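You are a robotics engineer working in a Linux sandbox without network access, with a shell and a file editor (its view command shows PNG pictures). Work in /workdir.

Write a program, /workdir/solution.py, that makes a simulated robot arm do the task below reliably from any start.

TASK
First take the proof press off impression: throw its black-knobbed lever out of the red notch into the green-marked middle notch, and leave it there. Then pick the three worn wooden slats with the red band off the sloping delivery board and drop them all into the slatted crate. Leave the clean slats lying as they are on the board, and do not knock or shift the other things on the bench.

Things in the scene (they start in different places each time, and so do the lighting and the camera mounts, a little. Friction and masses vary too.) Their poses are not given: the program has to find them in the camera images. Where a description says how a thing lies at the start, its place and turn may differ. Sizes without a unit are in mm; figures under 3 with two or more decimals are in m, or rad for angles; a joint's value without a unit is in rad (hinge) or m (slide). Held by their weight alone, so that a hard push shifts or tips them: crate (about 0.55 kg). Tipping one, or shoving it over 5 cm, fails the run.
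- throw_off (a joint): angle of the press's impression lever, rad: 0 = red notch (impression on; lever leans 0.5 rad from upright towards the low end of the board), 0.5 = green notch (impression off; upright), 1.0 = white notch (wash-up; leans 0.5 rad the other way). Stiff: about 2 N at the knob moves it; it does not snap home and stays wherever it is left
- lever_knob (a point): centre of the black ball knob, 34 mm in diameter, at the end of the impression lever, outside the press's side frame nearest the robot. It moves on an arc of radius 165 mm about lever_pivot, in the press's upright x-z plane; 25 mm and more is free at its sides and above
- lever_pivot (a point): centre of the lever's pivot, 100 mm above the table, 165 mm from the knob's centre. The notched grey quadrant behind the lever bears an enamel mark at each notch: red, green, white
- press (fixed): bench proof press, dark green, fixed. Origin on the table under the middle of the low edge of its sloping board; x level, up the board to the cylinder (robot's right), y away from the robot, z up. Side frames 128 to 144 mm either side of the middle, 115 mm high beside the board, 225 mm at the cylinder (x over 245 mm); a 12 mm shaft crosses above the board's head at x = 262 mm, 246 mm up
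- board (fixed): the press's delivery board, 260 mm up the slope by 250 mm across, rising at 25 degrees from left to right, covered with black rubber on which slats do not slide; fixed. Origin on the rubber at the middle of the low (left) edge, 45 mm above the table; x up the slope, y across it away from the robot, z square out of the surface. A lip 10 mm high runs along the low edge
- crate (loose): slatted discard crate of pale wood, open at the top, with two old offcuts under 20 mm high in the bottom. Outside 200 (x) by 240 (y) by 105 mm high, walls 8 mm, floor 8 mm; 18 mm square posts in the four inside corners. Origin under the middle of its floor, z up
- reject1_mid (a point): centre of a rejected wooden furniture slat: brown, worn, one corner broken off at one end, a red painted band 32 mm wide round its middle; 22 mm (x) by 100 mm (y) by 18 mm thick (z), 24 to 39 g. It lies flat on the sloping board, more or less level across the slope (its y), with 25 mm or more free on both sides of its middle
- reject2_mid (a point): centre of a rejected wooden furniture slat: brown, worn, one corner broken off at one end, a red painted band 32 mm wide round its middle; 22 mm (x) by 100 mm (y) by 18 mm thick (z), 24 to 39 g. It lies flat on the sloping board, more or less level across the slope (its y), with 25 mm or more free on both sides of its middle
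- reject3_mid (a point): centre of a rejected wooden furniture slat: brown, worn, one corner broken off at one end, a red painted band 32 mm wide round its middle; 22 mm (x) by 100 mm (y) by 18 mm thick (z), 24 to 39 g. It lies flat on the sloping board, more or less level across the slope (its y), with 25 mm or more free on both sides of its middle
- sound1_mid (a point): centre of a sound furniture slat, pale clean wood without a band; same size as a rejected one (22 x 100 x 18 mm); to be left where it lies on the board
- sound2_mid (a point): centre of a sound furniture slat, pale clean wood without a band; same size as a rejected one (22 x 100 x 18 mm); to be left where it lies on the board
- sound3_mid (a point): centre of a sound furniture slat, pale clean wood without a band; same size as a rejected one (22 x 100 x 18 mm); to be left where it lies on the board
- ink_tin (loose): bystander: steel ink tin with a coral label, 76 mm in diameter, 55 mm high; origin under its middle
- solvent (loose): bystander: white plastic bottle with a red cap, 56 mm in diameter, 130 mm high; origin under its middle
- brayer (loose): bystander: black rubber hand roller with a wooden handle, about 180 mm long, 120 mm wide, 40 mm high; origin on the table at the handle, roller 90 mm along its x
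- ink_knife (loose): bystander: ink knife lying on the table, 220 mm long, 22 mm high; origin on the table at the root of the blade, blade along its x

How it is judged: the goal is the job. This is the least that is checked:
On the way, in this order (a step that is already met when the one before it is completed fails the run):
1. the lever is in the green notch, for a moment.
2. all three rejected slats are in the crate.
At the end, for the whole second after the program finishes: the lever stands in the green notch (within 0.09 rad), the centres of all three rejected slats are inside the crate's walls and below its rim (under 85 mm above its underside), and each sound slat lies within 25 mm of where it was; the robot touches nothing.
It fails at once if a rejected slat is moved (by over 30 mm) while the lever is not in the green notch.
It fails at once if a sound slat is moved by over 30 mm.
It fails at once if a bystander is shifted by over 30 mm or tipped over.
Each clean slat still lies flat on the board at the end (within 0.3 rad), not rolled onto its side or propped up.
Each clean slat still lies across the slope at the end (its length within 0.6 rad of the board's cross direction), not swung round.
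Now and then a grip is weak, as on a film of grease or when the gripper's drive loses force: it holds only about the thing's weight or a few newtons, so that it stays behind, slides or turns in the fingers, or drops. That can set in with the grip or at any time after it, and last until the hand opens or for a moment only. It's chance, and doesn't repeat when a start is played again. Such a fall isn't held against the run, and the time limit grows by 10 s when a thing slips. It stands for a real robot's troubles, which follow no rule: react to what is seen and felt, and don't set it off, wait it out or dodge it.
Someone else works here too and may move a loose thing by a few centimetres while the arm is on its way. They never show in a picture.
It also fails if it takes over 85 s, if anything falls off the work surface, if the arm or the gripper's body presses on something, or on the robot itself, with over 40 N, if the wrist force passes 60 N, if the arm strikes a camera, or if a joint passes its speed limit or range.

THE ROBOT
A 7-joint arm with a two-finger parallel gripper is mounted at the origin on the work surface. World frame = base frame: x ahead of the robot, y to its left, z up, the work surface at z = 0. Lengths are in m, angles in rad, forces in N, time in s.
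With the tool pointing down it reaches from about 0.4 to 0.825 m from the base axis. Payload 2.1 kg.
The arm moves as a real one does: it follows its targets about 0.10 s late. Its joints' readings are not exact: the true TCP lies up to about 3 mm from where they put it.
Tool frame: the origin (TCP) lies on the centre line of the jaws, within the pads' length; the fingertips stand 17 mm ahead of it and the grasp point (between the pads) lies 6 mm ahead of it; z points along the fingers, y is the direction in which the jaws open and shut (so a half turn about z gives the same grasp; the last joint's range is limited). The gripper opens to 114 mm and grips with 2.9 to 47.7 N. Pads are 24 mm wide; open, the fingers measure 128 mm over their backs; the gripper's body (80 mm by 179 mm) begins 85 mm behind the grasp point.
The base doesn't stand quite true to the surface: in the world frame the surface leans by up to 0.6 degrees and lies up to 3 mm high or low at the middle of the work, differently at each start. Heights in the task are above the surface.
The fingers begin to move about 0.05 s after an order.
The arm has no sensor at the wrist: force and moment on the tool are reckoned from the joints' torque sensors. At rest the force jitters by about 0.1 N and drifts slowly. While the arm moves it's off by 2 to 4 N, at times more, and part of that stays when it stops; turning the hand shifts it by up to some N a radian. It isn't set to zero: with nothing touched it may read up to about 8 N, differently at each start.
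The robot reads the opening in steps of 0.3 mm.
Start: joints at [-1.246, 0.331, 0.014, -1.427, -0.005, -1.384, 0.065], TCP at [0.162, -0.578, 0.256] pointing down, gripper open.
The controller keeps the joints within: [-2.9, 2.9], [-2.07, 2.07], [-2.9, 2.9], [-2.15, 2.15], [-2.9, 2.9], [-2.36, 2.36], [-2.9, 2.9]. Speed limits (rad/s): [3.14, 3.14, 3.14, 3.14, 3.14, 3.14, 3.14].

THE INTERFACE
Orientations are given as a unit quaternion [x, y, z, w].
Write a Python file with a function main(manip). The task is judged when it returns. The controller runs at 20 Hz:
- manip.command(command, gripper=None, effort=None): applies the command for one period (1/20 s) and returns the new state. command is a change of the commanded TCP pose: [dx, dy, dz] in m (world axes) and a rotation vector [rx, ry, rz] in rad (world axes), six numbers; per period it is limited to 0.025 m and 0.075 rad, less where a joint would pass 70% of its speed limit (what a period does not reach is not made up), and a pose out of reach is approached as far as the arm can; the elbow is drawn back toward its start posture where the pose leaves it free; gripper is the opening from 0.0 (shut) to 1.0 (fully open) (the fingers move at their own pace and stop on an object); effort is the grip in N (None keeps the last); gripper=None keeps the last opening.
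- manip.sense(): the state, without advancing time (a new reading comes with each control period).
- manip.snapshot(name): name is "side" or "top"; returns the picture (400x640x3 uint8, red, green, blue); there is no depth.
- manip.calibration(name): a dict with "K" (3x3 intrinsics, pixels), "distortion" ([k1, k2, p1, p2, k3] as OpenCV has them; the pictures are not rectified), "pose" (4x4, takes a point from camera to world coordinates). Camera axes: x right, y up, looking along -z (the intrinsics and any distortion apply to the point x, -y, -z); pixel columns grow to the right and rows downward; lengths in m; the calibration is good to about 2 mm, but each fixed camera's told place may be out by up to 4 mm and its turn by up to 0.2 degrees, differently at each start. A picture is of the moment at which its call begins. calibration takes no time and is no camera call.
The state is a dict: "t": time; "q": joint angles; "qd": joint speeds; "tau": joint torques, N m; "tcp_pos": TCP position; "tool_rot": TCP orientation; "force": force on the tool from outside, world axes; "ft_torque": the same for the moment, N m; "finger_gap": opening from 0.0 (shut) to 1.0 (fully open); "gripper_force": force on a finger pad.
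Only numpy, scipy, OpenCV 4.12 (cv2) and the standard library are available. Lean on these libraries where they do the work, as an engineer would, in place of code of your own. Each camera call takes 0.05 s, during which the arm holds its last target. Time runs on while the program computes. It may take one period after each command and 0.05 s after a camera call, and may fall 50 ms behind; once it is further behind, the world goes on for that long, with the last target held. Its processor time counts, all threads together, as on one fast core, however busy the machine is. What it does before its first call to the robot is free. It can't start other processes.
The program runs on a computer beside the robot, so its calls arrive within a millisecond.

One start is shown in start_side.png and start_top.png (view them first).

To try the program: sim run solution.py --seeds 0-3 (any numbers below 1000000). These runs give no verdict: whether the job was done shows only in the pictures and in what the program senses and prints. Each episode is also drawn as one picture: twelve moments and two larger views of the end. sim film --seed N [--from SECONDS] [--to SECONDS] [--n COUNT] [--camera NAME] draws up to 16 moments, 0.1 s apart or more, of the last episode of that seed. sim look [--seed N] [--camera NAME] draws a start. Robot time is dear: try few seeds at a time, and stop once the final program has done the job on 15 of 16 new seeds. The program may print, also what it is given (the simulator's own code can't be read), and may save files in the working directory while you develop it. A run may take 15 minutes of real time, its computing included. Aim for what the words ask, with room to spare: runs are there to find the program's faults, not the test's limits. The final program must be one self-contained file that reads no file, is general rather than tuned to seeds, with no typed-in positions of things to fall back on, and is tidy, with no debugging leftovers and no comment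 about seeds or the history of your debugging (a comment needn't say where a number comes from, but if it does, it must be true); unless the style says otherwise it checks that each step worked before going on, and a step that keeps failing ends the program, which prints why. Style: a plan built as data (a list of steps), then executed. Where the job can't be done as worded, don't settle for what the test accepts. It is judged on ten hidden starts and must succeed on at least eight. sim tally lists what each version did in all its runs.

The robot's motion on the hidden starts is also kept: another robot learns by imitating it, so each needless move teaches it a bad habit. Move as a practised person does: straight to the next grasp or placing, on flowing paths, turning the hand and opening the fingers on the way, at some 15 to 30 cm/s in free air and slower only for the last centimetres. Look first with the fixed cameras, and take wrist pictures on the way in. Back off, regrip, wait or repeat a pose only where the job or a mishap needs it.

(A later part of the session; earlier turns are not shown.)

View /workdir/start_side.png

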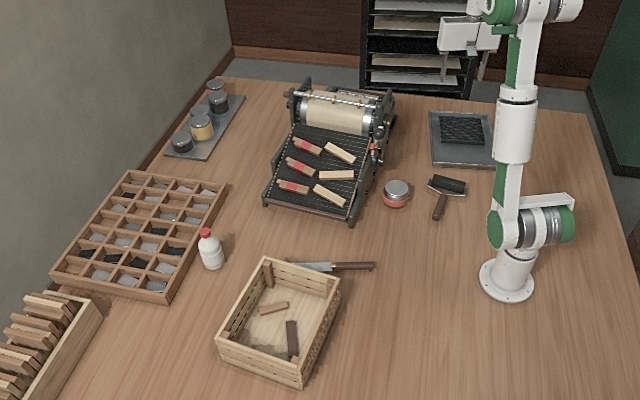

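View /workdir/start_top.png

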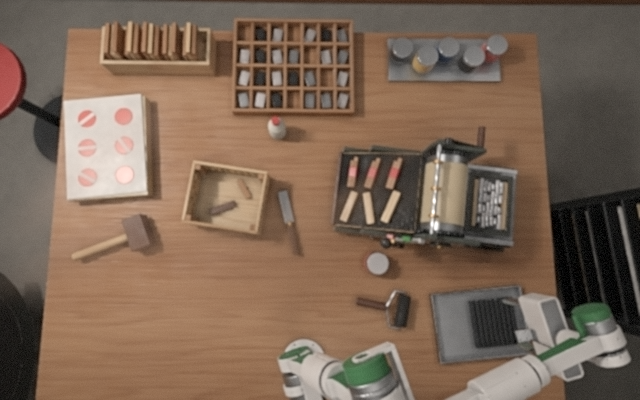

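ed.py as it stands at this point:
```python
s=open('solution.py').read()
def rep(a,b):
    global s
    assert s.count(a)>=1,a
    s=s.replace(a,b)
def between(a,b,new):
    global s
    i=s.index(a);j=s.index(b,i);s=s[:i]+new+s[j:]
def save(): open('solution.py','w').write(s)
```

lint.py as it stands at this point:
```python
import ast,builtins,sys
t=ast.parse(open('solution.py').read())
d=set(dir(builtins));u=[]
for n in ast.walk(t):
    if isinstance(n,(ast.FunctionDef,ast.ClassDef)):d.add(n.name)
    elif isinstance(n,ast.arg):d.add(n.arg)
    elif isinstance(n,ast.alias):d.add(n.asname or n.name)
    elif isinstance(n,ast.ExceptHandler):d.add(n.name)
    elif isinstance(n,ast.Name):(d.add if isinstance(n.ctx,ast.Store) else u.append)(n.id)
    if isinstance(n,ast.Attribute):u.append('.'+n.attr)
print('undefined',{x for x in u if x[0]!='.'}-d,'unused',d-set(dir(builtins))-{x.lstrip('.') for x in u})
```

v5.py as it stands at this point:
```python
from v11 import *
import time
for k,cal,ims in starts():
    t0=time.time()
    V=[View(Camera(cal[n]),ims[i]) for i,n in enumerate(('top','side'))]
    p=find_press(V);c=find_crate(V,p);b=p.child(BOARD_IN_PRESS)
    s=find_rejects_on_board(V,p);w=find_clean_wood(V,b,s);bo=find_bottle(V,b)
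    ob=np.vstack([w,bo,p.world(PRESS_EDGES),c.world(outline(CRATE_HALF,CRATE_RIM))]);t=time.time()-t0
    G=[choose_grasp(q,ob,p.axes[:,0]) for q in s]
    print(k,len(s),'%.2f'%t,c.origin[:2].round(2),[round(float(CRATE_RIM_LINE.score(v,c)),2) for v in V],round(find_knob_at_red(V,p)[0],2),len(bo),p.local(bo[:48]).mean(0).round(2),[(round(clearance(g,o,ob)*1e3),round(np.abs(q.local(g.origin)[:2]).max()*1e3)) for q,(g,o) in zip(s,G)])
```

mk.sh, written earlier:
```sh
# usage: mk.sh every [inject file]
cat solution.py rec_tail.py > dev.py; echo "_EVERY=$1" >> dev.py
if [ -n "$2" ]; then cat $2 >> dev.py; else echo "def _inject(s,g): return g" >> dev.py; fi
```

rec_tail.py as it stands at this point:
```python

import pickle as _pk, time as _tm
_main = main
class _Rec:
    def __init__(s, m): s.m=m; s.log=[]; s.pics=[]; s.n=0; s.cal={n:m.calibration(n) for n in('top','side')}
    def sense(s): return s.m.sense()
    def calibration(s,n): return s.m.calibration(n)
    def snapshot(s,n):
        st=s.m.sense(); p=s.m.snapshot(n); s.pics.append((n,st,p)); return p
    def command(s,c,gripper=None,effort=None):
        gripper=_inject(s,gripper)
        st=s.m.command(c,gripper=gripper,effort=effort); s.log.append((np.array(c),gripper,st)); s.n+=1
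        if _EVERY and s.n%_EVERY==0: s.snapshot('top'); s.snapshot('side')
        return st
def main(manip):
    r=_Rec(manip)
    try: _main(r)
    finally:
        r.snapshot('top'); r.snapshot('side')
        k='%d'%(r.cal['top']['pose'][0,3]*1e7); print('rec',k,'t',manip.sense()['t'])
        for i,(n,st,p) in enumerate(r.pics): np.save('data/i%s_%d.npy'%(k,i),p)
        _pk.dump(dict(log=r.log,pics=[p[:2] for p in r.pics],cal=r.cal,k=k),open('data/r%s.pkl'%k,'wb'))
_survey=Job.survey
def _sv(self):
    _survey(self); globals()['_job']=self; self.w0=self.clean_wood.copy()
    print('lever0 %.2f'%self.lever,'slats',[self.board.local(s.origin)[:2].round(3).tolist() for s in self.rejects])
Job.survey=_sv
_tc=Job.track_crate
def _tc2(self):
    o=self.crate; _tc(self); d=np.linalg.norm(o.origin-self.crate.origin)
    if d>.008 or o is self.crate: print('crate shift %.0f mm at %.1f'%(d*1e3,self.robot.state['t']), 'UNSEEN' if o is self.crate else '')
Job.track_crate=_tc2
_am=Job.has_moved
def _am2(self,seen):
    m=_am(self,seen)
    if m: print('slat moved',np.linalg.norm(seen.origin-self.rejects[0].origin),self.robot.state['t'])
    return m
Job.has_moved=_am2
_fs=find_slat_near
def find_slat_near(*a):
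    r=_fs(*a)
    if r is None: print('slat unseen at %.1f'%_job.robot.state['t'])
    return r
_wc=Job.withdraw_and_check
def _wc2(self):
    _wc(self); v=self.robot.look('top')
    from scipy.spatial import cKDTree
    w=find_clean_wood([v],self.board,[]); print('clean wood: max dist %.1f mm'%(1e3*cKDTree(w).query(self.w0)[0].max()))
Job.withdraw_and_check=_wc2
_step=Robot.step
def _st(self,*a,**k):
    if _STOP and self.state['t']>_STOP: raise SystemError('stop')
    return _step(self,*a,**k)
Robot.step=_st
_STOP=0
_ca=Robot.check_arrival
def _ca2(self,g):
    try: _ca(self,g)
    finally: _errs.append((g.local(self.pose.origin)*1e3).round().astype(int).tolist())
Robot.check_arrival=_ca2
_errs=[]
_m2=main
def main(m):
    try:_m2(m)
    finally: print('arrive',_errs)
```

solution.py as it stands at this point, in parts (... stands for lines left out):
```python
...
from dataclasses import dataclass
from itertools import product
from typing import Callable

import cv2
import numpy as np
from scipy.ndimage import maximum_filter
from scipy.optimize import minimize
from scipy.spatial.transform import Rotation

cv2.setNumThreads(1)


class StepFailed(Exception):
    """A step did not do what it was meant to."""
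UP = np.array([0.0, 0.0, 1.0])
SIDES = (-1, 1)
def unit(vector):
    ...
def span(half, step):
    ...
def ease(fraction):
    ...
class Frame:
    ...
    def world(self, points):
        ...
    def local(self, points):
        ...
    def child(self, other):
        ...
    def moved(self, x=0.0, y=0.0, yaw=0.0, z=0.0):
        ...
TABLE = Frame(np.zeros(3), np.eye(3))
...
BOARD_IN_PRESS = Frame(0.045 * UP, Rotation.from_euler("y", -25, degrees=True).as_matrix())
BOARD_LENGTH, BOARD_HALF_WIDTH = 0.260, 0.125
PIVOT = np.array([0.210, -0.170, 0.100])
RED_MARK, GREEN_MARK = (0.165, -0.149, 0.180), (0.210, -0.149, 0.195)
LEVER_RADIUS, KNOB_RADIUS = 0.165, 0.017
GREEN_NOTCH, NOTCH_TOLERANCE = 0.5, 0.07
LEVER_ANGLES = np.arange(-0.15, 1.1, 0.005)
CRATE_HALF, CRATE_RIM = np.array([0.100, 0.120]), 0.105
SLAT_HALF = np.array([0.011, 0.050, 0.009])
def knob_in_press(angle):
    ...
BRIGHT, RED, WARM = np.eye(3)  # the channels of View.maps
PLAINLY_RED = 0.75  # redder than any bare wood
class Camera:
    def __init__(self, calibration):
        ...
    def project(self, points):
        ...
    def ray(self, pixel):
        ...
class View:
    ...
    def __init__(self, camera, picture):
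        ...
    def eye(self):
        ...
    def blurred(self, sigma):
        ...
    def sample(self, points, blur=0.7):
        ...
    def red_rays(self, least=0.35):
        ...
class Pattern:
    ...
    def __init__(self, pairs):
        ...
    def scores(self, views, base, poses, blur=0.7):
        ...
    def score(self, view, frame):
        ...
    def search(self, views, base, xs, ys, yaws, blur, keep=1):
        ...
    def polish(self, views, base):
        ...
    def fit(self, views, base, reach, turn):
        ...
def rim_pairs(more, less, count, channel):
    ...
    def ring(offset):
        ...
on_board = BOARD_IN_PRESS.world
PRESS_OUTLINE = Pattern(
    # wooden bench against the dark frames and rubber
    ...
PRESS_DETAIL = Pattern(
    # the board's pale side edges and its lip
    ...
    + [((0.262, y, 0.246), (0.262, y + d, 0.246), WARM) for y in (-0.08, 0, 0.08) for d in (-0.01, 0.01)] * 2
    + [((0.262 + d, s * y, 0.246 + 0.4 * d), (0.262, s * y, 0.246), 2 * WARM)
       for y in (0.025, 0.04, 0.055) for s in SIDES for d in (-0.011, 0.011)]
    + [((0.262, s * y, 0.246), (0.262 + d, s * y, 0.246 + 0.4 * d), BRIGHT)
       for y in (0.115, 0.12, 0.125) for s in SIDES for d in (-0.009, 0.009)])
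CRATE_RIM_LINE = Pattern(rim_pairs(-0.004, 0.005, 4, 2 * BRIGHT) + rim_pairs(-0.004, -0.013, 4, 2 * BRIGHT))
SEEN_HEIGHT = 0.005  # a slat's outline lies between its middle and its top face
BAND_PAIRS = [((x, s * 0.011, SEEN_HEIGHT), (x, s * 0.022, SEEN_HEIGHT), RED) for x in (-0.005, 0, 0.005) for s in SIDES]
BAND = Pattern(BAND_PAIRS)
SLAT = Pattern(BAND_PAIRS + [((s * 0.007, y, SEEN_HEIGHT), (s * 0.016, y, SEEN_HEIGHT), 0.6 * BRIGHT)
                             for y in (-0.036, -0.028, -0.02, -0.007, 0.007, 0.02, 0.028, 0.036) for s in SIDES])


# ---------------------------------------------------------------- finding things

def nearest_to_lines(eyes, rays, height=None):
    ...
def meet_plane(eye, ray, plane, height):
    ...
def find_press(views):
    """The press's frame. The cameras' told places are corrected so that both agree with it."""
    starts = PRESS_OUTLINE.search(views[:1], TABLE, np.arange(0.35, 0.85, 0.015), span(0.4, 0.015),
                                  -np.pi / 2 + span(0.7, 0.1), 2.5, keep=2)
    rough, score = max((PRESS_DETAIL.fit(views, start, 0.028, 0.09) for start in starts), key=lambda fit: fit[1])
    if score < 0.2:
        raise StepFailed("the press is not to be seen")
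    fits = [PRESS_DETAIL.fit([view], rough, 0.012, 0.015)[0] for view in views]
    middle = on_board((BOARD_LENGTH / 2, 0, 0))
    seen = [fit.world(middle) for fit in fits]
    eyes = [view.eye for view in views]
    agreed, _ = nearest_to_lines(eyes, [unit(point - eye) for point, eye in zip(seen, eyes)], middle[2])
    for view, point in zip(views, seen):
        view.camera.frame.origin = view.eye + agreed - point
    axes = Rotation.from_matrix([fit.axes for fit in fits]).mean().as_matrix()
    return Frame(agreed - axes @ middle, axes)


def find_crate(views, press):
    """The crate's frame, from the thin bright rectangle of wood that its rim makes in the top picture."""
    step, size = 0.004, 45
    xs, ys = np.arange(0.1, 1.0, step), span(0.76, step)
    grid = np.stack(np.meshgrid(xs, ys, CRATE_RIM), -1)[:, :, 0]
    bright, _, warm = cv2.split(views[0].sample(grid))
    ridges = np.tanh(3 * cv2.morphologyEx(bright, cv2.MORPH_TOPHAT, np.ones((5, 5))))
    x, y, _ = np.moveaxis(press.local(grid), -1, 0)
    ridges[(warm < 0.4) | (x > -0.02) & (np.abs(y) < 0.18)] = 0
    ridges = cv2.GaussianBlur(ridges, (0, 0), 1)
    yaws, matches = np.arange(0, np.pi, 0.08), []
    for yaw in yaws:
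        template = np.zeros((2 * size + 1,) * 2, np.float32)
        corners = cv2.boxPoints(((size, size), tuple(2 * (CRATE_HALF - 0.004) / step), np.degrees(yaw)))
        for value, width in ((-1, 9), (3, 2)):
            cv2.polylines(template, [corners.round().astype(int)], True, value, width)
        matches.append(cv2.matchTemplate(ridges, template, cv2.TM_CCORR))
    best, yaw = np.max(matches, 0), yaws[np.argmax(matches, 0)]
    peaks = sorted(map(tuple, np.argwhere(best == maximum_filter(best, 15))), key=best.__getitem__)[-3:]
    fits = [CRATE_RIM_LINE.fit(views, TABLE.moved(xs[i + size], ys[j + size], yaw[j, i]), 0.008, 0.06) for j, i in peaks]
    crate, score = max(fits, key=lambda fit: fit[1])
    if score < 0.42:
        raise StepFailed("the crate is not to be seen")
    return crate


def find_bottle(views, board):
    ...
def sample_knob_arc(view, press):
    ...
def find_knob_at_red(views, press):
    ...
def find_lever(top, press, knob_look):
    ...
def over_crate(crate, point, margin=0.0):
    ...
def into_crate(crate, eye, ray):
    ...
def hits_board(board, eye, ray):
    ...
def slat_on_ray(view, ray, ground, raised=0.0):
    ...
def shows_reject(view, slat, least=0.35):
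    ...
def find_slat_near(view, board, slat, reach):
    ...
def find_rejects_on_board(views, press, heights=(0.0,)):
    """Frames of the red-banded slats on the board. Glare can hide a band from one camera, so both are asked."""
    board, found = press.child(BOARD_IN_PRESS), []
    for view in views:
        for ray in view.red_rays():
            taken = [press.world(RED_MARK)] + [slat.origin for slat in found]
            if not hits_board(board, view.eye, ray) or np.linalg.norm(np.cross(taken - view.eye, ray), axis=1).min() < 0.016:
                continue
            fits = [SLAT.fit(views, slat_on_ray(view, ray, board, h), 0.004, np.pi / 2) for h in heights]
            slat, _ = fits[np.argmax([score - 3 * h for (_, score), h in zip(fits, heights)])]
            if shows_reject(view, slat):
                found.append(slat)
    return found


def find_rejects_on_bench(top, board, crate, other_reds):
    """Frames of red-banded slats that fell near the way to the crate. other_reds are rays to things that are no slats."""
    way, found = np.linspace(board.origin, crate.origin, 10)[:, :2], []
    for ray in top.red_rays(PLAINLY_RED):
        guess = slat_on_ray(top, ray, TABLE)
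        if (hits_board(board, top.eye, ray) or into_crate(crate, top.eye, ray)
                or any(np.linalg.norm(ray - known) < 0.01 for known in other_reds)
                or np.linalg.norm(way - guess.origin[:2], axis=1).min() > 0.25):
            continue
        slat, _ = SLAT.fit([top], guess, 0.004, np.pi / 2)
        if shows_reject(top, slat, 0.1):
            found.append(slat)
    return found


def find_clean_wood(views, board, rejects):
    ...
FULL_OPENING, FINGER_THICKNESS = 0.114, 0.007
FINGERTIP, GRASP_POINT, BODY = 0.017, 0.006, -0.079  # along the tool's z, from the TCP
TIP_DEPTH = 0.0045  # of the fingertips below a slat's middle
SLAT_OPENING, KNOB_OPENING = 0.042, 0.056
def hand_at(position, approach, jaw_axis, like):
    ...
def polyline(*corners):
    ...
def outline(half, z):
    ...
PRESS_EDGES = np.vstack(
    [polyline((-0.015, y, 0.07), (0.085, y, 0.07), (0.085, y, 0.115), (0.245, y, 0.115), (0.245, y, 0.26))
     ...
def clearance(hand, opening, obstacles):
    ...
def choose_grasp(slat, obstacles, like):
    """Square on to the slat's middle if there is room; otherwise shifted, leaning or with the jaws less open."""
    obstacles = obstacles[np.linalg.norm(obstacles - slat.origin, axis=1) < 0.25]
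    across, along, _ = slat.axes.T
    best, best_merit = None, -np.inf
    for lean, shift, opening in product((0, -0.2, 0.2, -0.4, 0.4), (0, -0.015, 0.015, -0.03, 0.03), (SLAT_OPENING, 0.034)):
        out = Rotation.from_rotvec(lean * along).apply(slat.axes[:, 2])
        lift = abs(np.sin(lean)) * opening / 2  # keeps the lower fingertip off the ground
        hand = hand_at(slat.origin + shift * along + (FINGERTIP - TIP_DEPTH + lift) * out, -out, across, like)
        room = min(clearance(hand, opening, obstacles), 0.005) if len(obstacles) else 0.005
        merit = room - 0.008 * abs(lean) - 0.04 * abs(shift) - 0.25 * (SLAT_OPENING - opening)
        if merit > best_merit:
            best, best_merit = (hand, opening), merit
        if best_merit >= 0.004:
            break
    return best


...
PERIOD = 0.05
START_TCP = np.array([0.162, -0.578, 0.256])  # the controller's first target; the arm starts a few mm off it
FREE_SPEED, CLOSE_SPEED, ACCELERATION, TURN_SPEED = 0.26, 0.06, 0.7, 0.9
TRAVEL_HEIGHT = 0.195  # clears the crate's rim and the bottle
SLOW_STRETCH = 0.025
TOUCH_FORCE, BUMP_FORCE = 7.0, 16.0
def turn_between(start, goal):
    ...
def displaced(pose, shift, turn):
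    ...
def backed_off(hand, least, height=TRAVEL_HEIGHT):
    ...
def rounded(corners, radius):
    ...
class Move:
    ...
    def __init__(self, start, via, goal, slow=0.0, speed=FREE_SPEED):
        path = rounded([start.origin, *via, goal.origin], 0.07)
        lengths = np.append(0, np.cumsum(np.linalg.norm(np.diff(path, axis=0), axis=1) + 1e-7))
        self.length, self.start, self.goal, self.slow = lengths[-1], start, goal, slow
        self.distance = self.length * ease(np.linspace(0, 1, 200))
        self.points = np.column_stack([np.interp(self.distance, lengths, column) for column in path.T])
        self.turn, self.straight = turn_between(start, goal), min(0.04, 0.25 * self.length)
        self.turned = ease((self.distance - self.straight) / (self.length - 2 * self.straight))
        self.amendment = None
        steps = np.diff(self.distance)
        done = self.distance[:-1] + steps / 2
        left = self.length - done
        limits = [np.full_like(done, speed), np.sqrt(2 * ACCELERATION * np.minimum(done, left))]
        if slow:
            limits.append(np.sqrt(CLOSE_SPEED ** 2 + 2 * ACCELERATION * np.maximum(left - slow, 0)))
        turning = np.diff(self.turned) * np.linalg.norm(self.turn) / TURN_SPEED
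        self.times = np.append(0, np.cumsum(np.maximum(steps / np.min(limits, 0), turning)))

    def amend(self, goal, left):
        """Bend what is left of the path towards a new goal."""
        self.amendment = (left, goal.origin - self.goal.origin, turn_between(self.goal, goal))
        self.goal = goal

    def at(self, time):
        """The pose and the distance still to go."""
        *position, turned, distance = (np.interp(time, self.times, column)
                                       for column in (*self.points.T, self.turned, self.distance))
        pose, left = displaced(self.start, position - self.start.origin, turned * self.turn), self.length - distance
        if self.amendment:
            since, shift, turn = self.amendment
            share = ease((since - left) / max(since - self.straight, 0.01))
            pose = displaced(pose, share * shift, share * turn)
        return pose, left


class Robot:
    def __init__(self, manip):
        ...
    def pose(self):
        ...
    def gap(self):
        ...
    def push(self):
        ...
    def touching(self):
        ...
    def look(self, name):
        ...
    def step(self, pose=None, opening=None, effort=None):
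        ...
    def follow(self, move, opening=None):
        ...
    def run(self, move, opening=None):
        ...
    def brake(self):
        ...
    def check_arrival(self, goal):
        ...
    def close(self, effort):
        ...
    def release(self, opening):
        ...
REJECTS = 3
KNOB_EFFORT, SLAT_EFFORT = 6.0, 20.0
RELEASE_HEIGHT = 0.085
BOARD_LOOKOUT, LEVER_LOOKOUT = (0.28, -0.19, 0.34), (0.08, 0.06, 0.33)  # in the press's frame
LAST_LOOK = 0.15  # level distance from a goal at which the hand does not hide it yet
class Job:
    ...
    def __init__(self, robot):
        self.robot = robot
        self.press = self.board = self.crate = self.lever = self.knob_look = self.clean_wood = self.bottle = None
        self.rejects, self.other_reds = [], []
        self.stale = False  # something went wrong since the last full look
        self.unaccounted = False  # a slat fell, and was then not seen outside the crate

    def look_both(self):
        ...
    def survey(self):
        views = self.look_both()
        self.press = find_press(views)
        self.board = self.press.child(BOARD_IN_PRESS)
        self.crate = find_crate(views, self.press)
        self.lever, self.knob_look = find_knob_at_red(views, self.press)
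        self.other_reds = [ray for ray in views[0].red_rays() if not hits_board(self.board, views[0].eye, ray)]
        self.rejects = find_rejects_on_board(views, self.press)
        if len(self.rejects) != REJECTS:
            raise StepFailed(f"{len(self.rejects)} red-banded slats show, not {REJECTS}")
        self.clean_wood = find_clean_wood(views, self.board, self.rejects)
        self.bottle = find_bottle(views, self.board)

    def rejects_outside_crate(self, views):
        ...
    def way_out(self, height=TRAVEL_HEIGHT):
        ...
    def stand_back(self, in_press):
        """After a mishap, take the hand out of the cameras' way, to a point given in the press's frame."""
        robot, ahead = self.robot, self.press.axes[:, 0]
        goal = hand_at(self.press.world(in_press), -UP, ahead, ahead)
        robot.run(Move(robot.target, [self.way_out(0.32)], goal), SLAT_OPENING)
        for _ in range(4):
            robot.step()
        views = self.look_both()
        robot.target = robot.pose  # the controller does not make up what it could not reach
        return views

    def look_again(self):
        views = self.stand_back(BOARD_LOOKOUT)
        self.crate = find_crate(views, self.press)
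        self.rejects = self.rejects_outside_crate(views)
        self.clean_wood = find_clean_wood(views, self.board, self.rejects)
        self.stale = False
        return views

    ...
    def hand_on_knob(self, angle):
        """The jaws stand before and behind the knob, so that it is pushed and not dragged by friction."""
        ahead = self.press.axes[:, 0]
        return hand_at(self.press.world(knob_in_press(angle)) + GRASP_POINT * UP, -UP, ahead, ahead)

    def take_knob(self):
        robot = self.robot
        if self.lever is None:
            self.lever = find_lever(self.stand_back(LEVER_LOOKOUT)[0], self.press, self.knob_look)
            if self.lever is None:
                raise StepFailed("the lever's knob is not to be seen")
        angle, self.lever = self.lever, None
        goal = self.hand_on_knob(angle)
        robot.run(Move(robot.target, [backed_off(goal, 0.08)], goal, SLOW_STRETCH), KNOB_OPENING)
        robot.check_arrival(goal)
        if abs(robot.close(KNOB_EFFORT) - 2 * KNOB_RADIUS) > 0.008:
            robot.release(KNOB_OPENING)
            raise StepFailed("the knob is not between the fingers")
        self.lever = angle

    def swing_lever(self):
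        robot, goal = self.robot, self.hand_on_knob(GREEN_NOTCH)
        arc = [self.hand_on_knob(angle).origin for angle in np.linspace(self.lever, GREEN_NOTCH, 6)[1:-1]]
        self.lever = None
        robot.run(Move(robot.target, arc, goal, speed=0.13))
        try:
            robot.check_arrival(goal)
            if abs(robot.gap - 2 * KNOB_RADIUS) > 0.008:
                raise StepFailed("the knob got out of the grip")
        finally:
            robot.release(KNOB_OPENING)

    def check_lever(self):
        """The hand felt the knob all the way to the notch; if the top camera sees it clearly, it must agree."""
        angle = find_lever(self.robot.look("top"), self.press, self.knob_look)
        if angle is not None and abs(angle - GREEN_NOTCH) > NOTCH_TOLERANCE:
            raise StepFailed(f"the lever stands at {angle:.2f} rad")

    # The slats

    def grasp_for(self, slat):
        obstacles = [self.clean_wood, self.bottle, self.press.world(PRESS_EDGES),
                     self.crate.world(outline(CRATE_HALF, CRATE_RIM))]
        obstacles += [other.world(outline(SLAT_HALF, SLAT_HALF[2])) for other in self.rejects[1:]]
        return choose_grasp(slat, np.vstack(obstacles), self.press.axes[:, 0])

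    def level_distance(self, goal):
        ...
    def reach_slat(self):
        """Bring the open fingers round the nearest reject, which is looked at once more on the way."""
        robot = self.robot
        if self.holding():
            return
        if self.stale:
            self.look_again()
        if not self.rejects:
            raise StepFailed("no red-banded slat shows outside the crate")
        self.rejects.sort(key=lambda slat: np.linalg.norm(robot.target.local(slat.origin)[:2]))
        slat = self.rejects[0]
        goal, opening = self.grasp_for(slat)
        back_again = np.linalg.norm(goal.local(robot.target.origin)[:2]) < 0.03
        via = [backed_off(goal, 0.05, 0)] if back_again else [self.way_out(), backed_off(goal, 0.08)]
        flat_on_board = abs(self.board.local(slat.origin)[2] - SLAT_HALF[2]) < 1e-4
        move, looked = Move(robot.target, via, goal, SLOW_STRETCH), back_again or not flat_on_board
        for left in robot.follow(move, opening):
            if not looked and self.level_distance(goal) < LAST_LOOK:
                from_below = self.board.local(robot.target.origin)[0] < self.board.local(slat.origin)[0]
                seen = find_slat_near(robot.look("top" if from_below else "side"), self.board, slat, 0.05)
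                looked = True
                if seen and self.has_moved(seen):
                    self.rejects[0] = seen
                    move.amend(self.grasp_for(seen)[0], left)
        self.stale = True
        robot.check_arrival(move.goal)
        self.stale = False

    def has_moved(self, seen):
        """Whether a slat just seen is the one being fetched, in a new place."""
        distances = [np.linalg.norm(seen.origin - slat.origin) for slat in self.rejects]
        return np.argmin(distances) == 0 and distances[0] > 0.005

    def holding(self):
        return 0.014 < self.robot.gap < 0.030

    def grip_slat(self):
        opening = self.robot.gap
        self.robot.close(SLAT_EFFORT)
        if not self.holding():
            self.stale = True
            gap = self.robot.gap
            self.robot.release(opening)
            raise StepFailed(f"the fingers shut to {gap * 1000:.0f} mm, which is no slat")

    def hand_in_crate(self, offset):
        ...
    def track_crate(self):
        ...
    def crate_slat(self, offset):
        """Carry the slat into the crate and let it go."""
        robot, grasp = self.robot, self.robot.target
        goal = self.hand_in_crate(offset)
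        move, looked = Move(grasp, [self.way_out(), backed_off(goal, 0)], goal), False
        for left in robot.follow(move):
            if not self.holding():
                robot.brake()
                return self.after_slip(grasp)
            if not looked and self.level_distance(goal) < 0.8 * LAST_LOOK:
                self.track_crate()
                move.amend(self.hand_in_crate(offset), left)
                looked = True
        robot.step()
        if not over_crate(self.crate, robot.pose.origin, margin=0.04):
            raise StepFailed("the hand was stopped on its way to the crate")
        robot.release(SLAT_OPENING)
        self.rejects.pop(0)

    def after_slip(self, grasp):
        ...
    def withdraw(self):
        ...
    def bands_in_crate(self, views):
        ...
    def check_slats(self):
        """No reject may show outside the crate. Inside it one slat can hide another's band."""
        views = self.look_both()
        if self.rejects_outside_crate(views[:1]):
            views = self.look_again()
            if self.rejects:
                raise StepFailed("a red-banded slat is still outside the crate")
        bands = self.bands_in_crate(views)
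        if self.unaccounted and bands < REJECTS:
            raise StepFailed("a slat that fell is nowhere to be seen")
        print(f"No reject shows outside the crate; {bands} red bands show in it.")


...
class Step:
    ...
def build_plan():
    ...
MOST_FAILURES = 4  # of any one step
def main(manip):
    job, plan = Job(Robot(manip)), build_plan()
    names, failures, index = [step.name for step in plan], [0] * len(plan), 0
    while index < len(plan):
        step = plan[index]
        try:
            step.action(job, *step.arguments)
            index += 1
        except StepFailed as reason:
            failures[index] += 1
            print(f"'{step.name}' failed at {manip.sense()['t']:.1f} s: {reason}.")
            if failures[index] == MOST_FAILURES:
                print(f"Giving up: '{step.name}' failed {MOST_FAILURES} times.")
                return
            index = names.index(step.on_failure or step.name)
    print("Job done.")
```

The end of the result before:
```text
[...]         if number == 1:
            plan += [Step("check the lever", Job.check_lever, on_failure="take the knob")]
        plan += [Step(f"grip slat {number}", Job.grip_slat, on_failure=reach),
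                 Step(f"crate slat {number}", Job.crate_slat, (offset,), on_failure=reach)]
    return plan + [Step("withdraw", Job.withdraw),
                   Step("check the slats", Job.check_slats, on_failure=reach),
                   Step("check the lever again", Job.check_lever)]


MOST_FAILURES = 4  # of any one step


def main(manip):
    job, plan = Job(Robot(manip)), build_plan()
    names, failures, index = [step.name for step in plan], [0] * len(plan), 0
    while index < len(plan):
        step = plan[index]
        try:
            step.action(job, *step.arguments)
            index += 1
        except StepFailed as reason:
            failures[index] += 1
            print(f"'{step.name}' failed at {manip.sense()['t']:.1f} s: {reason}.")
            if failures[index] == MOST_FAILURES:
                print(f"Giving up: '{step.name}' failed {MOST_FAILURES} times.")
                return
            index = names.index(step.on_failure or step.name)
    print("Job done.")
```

```bash
cd /workdir; python3 - <<'E'
from ed import *
rep("2.5, keep=2)","2.5, keep=3)")
rep("from scipy.spatial.transform","from scipy.spatial import KDTree\nfrom scipy.spatial.transform")
rep('''    fits = [CRATE_RIM_LINE.fit(views, TABLE.moved(xs[i + size], ys[j + size], yaw[j, i]), 0.008, 0.06) for j, i in peaks]
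    crate, score = max(fits, key''','''    starts = [TABLE.moved(xs[i + size], ys[j + size], yaw[j, i]) for j, i in peaks]
    crate, score = max((CRATE_RIM_LINE.fit(views, start, 0.008, 0.06) for start in starts), key''')
rep('''            if not hits_board(board, view.eye, ray) or np.linalg.norm(np.cross(taken - view.eye, ray), axis=1).min() < 0.016:''','''            known = np.linalg.norm(np.cross(taken - view.eye, ray), axis=1).min() < 0.016
            if known or not hits_board(board, view.eye, ray):''')
rep('"""Frames of red-banded slats that fell near the way to the crate. other_reds are rays to things that are no slats."""','"""Frames of red-banded slats that fell near the way to the crate. other_reds are rays to other red things."""')
rep('''    for lean, shift, opening in product((0, -0.2, 0.2, -0.4, 0.4), (0, -0.015, 0.015, -0.03, 0.03), (SLAT_OPENING, 0.034)):''','''    leans, shifts = (0, -0.2, 0.2, -0.4, 0.4), (0, -0.015, 0.015, -0.03, 0.03)
    for lean, shift, opening in product(leans, shifts, (SLAT_OPENING, 0.034)):''')
rep("lift = abs(np.sin(lean)) * opening / 2  #","lift = abs(np.sin(lean)) * (opening / 2 + FINGER_THICKNESS / 2)  #")
rep('''BAND_PAIRS = [((x, s * 0.011, SEEN_HEIGHT), (x, s * 0.022, SEEN_HEIGHT), RED) for x''','''BAND_PAIRS = [((x, s * 0.011, SEEN_HEIGHT), (x, s * 0.022, SEEN_HEIGHT), RED)\n              for x''')
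rep("        if self.holding():\n            return\n","        if self.carrying:\n            return\n")
rep('''which is no slat")
''','''which is no slat")
        self.carrying = True
''')
rep("        self.stale = False  # something","        self.carrying = False\n        self.stale = False  # something")
rep('''        robot.release(SLAT_OPENING)
        self.rejects.pop(0)''','''        robot.release(SLAT_OPENING)
        self.carrying = False
        self.rejects.pop(0)''')
rep('''len(self.rejects)
        if over_crate''','''len(self.rejects)
        self.carrying = False
        if over_crate''')
rep("def holding(self):","def feels_slat(self):");rep("self.holding()","self.feels_slat()")
rep('''        self.robot.close(SLAT_EFFORT)
        if not self.feels_slat():
            self.stale = True
            gap = self.robot.gap
''','''        gap = self.robot.close(SLAT_EFFORT)
        if not self.feels_slat():
            self.stale, self.carrying = True, False
''')
rep("        robot.run(Move(robot.target, [self.way_out(0.32)], goal), SLAT_OPENING)\n","        if np.linalg.norm(goal.origin - robot.target.origin) > 0.02:\n            robot.run(Move(robot.target, [self.way_out(0.32)], goal), SLAT_OPENING)\n")
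rep('''        if angle is not None and abs(angle - GREEN_NOTCH) > NOTCH_TOLERANCE:
            raise StepFailed(f"the lever stands at {angle:.2f} rad")
''','''        if angle is None:
            print("The lever is hidden from the top camera.")
        elif abs(angle - GREEN_NOTCH) > NOTCH_TOLERANCE:
            raise StepFailed(f"the lever stands at {angle:.2f} rad")
        else:
            print(f"The lever is in the green notch, at {angle:.2f} rad.")
''')
rep("self.press = self.board = self.crate = self.lever = self.knob_look = self.clean_wood = self.bottle = None","self.press = self.board = self.crate = self.bottle = self.clean_wood = self.clean_wood_at_start = None\n        self.lever = self.knob_look = None  # the lever's angle is None while it is not known")
rep('''        self.clean_wood = find_clean_wood(views, self.board, self.rejects)
        self.bottle''','''        self.clean_wood = self.clean_wood_at_start = find_clean_wood(views, self.board, self.rejects)
        self.bottle''')
rep('''        print(f"No reject shows outside the crate; {bands} red bands show in it.")''','''        shift = KDTree(find_clean_wood(views[:1], self.board, [])).query(self.clean_wood_at_start)[0].max()
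        print(f"No reject shows outside the crate; {bands} red bands show in it. "
              f"The clean slats show within {shift * 1000:.0f} mm of where they lay.")''')
rep('print("Job done.")','print("All steps done.")')
save()
E
python3 lint.py; awk 'length>120{print FILENAME": "FNR}' solution.py; python3 v5.py | cut -c1-60 | tail -8; sim run solution.py --seeds 100-107
```

```text
undefined set() unused {'main', '_', '__init__'}
3628502 3 0.28 [0.5  0.25] [0.68, 0.79] 0.01 48 [-0.28  0.03
3655081 3 0.29 [0.53 0.19] [0.66, 0.8] 0.05 48 [-0.24  0.12 
3753137 3 0.26 [0.52 0.33] [0.62, 0.62] 0.02 48 [-0.14  0.16
3759603 3 0.27 [0.63 0.34] [0.57, 0.67] 0.01 48 [-0.18  0.11
3762768 3 0.28 [0.56 0.24] [0.72, 0.83] 0.02 48 [-0.12  0.17
3872444 3 0.26 [0.54 0.25] [0.7, 0.76] -0.05 48 [-0.13  0.18
3932710 3 0.27 [0.55 0.25] [0.68, 0.71] 0.05 48 [-0.08  0.19
3969886 3 0.28 [0.53 0.33] [0.68, 0.64] 0.02 48 [-0.16  0.19
seed 100: ran (23.78 s, 0.23 s of it while the program computed)
  peaks (forces smoothed over 0.04 s; joint_speed as a share of its limit): {'wrist_N': 9.66, 'joint_speed': 0.28}
  printed:
    The lever is in the green notch, at 0.54 rad.
    No reject shows outside the crate; 3 red bands show in it. The clean slats show within 7 mm of where they lay.
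    The lever is in the green notch, at 0.54 rad.
    All steps done.
seed 101: ran (24.63 s, 0.23 s of it while the program computed)
  peaks (forces smoothed over 0.04 s; joint_speed as a share of its limit): {'wrist_N': 7.37, 'joint_speed': 0.37}
  printed:
    The lever is in the green notch, at 0.51 rad.
    No reject shows outside the crate; 3 red bands show in it. The clean slats show within 3 mm of where they lay.
    The lever is in the green notch, at 0.51 rad.
    All steps done.
seed 102: ran (25.43 s, 0.23 s of it while the program computed)
  peaks (forces smoothed over 0.04 s; joint_speed as a share of its limit): {'wrist_N': 6.3, 'joint_speed': 0.34}; upsets: ['crate was moved 26 mm at 8.7 s']
  printed:
    The lever is in the green notch, at 0.50 rad.
    No reject shows outside the crate; 3 red bands show in it. The clean slats show within 3 mm of where they lay.
    The lever is in the green notch, at 0.50 rad.
    All steps done.
seed 103: ran (23.18 s, 0.23 s of it while the program computed)
  peaks (forces smoothed over 0.04 s; joint_speed as a share of its limit): {'wrist_N': 9.54, 'joint_speed': 0.43}; upsets: ['crate was moved 18 mm at 8.6 s']
  printed:
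    The lever is in the green notch, at 0.46 rad.
    No reject shows outside the crate; 3 red bands show in it. The clean slats show within 3 mm of where they lay.
    The lever is in the green notch, at 0.45 rad.
    All steps done.
seed 104: ran (24.66 s, 0.21 s of it while the program computed)
  peaks (forces smoothed over 0.04 s; joint_speed as a share of its limit): {'wrist_N': 7.56, 'joint_speed': 0.45}
  printed:
    The lever is in the green notch, at 0.51 rad.
    No reject shows outside the crate; 3 red bands show in it. The clean slats show within 3 mm of where they lay.
    The lever is in the green notch, at 0.51 rad.
    All steps done.
seed 105: ran (23.49 s, 0.19 s of it while the program computed)
  peaks (forces smoothed over 0.04 s; joint_speed as a share of its limit): {'wrist_N': 7.16, 'joint_speed': 0.4}; upsets: ['crate was moved 29 mm at 8.9 s']
  printed:
    The lever is in the green notch, at 0.49 rad.
    No reject shows outside the crate; 3 red bands show in it. The clean slats show within 3 mm of where they lay.
    The lever is in the green notch, at 0.50 rad.
    All steps done.
seed 106: ran (23.67 s, 0.23 s of it while the program computed)
  peaks (forces smoothed over 0.04 s; joint_speed as a share of its limit): {'wrist_N': 9.03, 'joint_speed': 0.26}
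  printed:
    The lever is in the green notch, at 0.53 rad.
    No reject shows outside the crate; 3 red bands show in it. The clean slats show within 3 mm of where they lay.
    The lever is in the green notch, at 0.53 rad.
    All steps done.
seed 107: ran (22.23 s, 0.23 s of it while the program computed)
  peaks (forces smoothed over 0.04 s; joint_speed as a share of its limit): {'wrist_N': 9.19, 'joint_speed': 0.37}
  printed:
    The lever is in the green notch, at 0.52 rad.
    No reject shows outside the crate; 3 red bands show in it. The clean slats show within 3 mm of where they lay.
    The lever is in the green notch, at 0.52 rad.
    All steps done.
seed 100 drawn, picture: /workdir/pics/film_41_100.png
seed 101 drawn, picture: /workdir/pics/film_41_101.png
seed 102 drawn, picture: /workdir/pics/film_41_102.png
seed 103 drawn, picture: /workdir/pics/film_41_103.png
seed 104 drawn, picture: /workdir/pics/film_41_104.png
seed 105 drawn, picture: /workdir/pics/film_41_105.png
seed 106 drawn, picture: /workdir/pics/film_41_106.png
seed 107 drawn, picture: /workdir/pics/film_41_107.png
8 run
```

```bash
cd /workdir; python3 - <<'E'
from ed import *
rep("        self.amendment = None\n","        self.amendments = []\n")
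rep("self.amendment = (left, goal.origin - self.goal.origin, turn_between(self.goal, goal))","self.amendments.append((left, goal.origin - self.goal.origin, turn_between(self.goal, goal)))")
rep('''        if self.amendment:
            since, shift, turn = self.amendment
''','''        for since, shift, turn in self.amendments:
''')
rep("        self.carrying = False\n        self.stale = False  # something","        self.aim = np.zeros(3)  # added to what the cameras say, to put the hand there\n        self.aim_untested = False\n        self.carrying = False\n        self.stale = False  # something")
rep("self.press.world(knob_in_press(angle)) + GRASP_POINT * UP","self.press.world(knob_in_press(angle)) + self.aim + GRASP_POINT * UP")
rep('''            robot.release(KNOB_OPENING)

    def check_lever(self):''','''            robot.release(KNOB_OPENING)
        self.aim_untested = True

    def see_lever(self):
        """The lever's angle, or None. Its small miss of the notch tells how far hand and cameras disagree."""
        angle = find_lever(self.robot.look("top"), self.press, self.knob_look)
        if self.aim_untested and angle is not None:
            self.aim_untested = False
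            if abs(angle - GREEN_NOTCH) < 0.1:
                self.aim = self.aim - 0.7 * (angle - GREEN_NOTCH) * LEVER_RADIUS * self.press.axes[:, 0]
        return angle

    def check_lever(self):''')
rep('''must agree."""
        angle = find_lever(self.robot.look("top"), self.press, self.knob_look)''','''must agree."""
        angle = self.see_lever()''')
rep("        return choose_grasp(slat, np.vstack(obstacles), self.press.axes[:, 0])","        hand, opening = choose_grasp(slat, np.vstack(obstacles), self.press.axes[:, 0])\n        return Frame(hand.origin + self.aim, hand.axes), opening")
between("        move, looked = Move(robot.target, via, goal, SLOW","        self.stale = True\n        robot.check",'''        move = Move(robot.target, via, goal, SLOW_STRETCH)
        look_at_slat, look_at_lever = flat_on_board and not back_again, self.aim_untested
        for left in robot.follow(move, opening):
            if look_at_slat and self.level_distance(goal) < LAST_LOOK:
                look_at_slat = False
                self.track_slat()
            elif look_at_lever and left < 0.1:
                look_at_lever = False
                self.see_lever()
            else:
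                continue
            move.amend(self.grasp_for(self.rejects[0])[0], left)
''')
between("    def has_moved","    def feels_slat",'''    def track_slat(self):
        """Look whether the slat being fetched was moved, with the camera from which the hand does not hide it."""
        slat = self.rejects[0]
        from_below = self.board.local(self.robot.target.origin)[0] < self.board.local(slat.origin)[0]
        seen = find_slat_near(self.robot.look("top" if from_below else "side"), self.board, slat, 0.05)
        if seen:
            distances = [np.linalg.norm(seen.origin - known.origin) for known in self.rejects]
            if np.argmin(distances) == 0 and distances[0] > 0.005:
                self.rejects[0] = seen

''')
save()
t=open('rec_tail.py').read()
i=t.index("_am=Job.has_moved");j=t.index("_fs=find_slat_near");t=t[:i]+t[j:]
i=t.index("_wc=Job.withdraw_and");j=t.index("_step=Robot.step");t=t[:i]+t[j:]
t+='''
_sl=Job.see_lever
def _sl2(self):
    a=_sl(self); print('see_lever %.2f'%self.robot.state['t'],a,(self.aim*1e3).round(1)); return a
Job.see_lever=_sl2
'''
open('rec_tail.py','w').write(t)
E
python3 lint.py; awk 'length>120{print FILENAME": "FNR}' solution.py; sh mk.sh 0; sim run dev.py --seeds 100,103
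```

```text
undefined set() unused {'main', '_', '__init__'}
seed 100: ran (23.81 s, 0.21 s of it while the program computed)
  peaks (forces smoothed over 0.04 s; joint_speed as a share of its limit): {'wrist_N': 9.66, 'joint_speed': 0.28}
  printed:
    lever0 -0.06 slats [[0.183, -0.057], [0.121, -0.056], [0.051, -0.056]]
    see_lever 5.96 0.5400000000000006 [-0.1  4.6  0. ]
    see_lever 6.91 0.5400000000000006 [-0.1  4.6  0. ]
    The lever is in the green notch, at 0.54 rad.
    No reject shows outside the crate; 3 red bands show in it. The clean slats show within 7 mm of where they lay.
    see_lever 22.26 0.5350000000000006 [-0.1  4.6  0. ]
    The lever is in the green notch, at 0.54 rad.
    All steps done.
    rec 3854221 t 22.5083
    arrive [[0, 0, 1], [0, 0, 1], [0, 0, 0], [0, 0, 0], [0, 1, 0]]
seed 103: ran (23.43 s, 0.23 s of it while the program computed)
  peaks (forces smoothed over 0.04 s; joint_speed as a share of its limit): {'wrist_N': 9.54, 'joint_speed': 0.43}; upsets: ['crate was moved 18 mm at 8.6 s']
  printed:
    lever0 0.04 slats [[0.182, 0.055], [0.11, 0.054], [0.053, 0.053]]
    see_lever 5.98 0.4550000000000005 [ 0.4 -5.2  0. ]
    see_lever 6.93 0.4600000000000005 [ 0.4 -5.2  0. ]
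    The lever is in the green notch, at 0.46 rad.
    crate shift 15 mm at 9.0 
    No reject shows outside the crate; 3 red bands show in it. The clean slats show within 3 mm of where they lay.
    see_lever 21.88 0.4500000000000005 [ 0.4 -5.2  0. ]
    The lever is in the green notch, at 0.45 rad.
    All steps done.
    rec 3661602 t 22.1333
    arrive [[0, 0, 0], [1, -2, -2], [0, 0, 0], [0, 0, 0], [0, 0, 0]]
seed 100 drawn, picture: /workdir/pics/film_43_100.png
seed 103 drawn, picture: /workdir/pics/film_43_103.png
2 run
```

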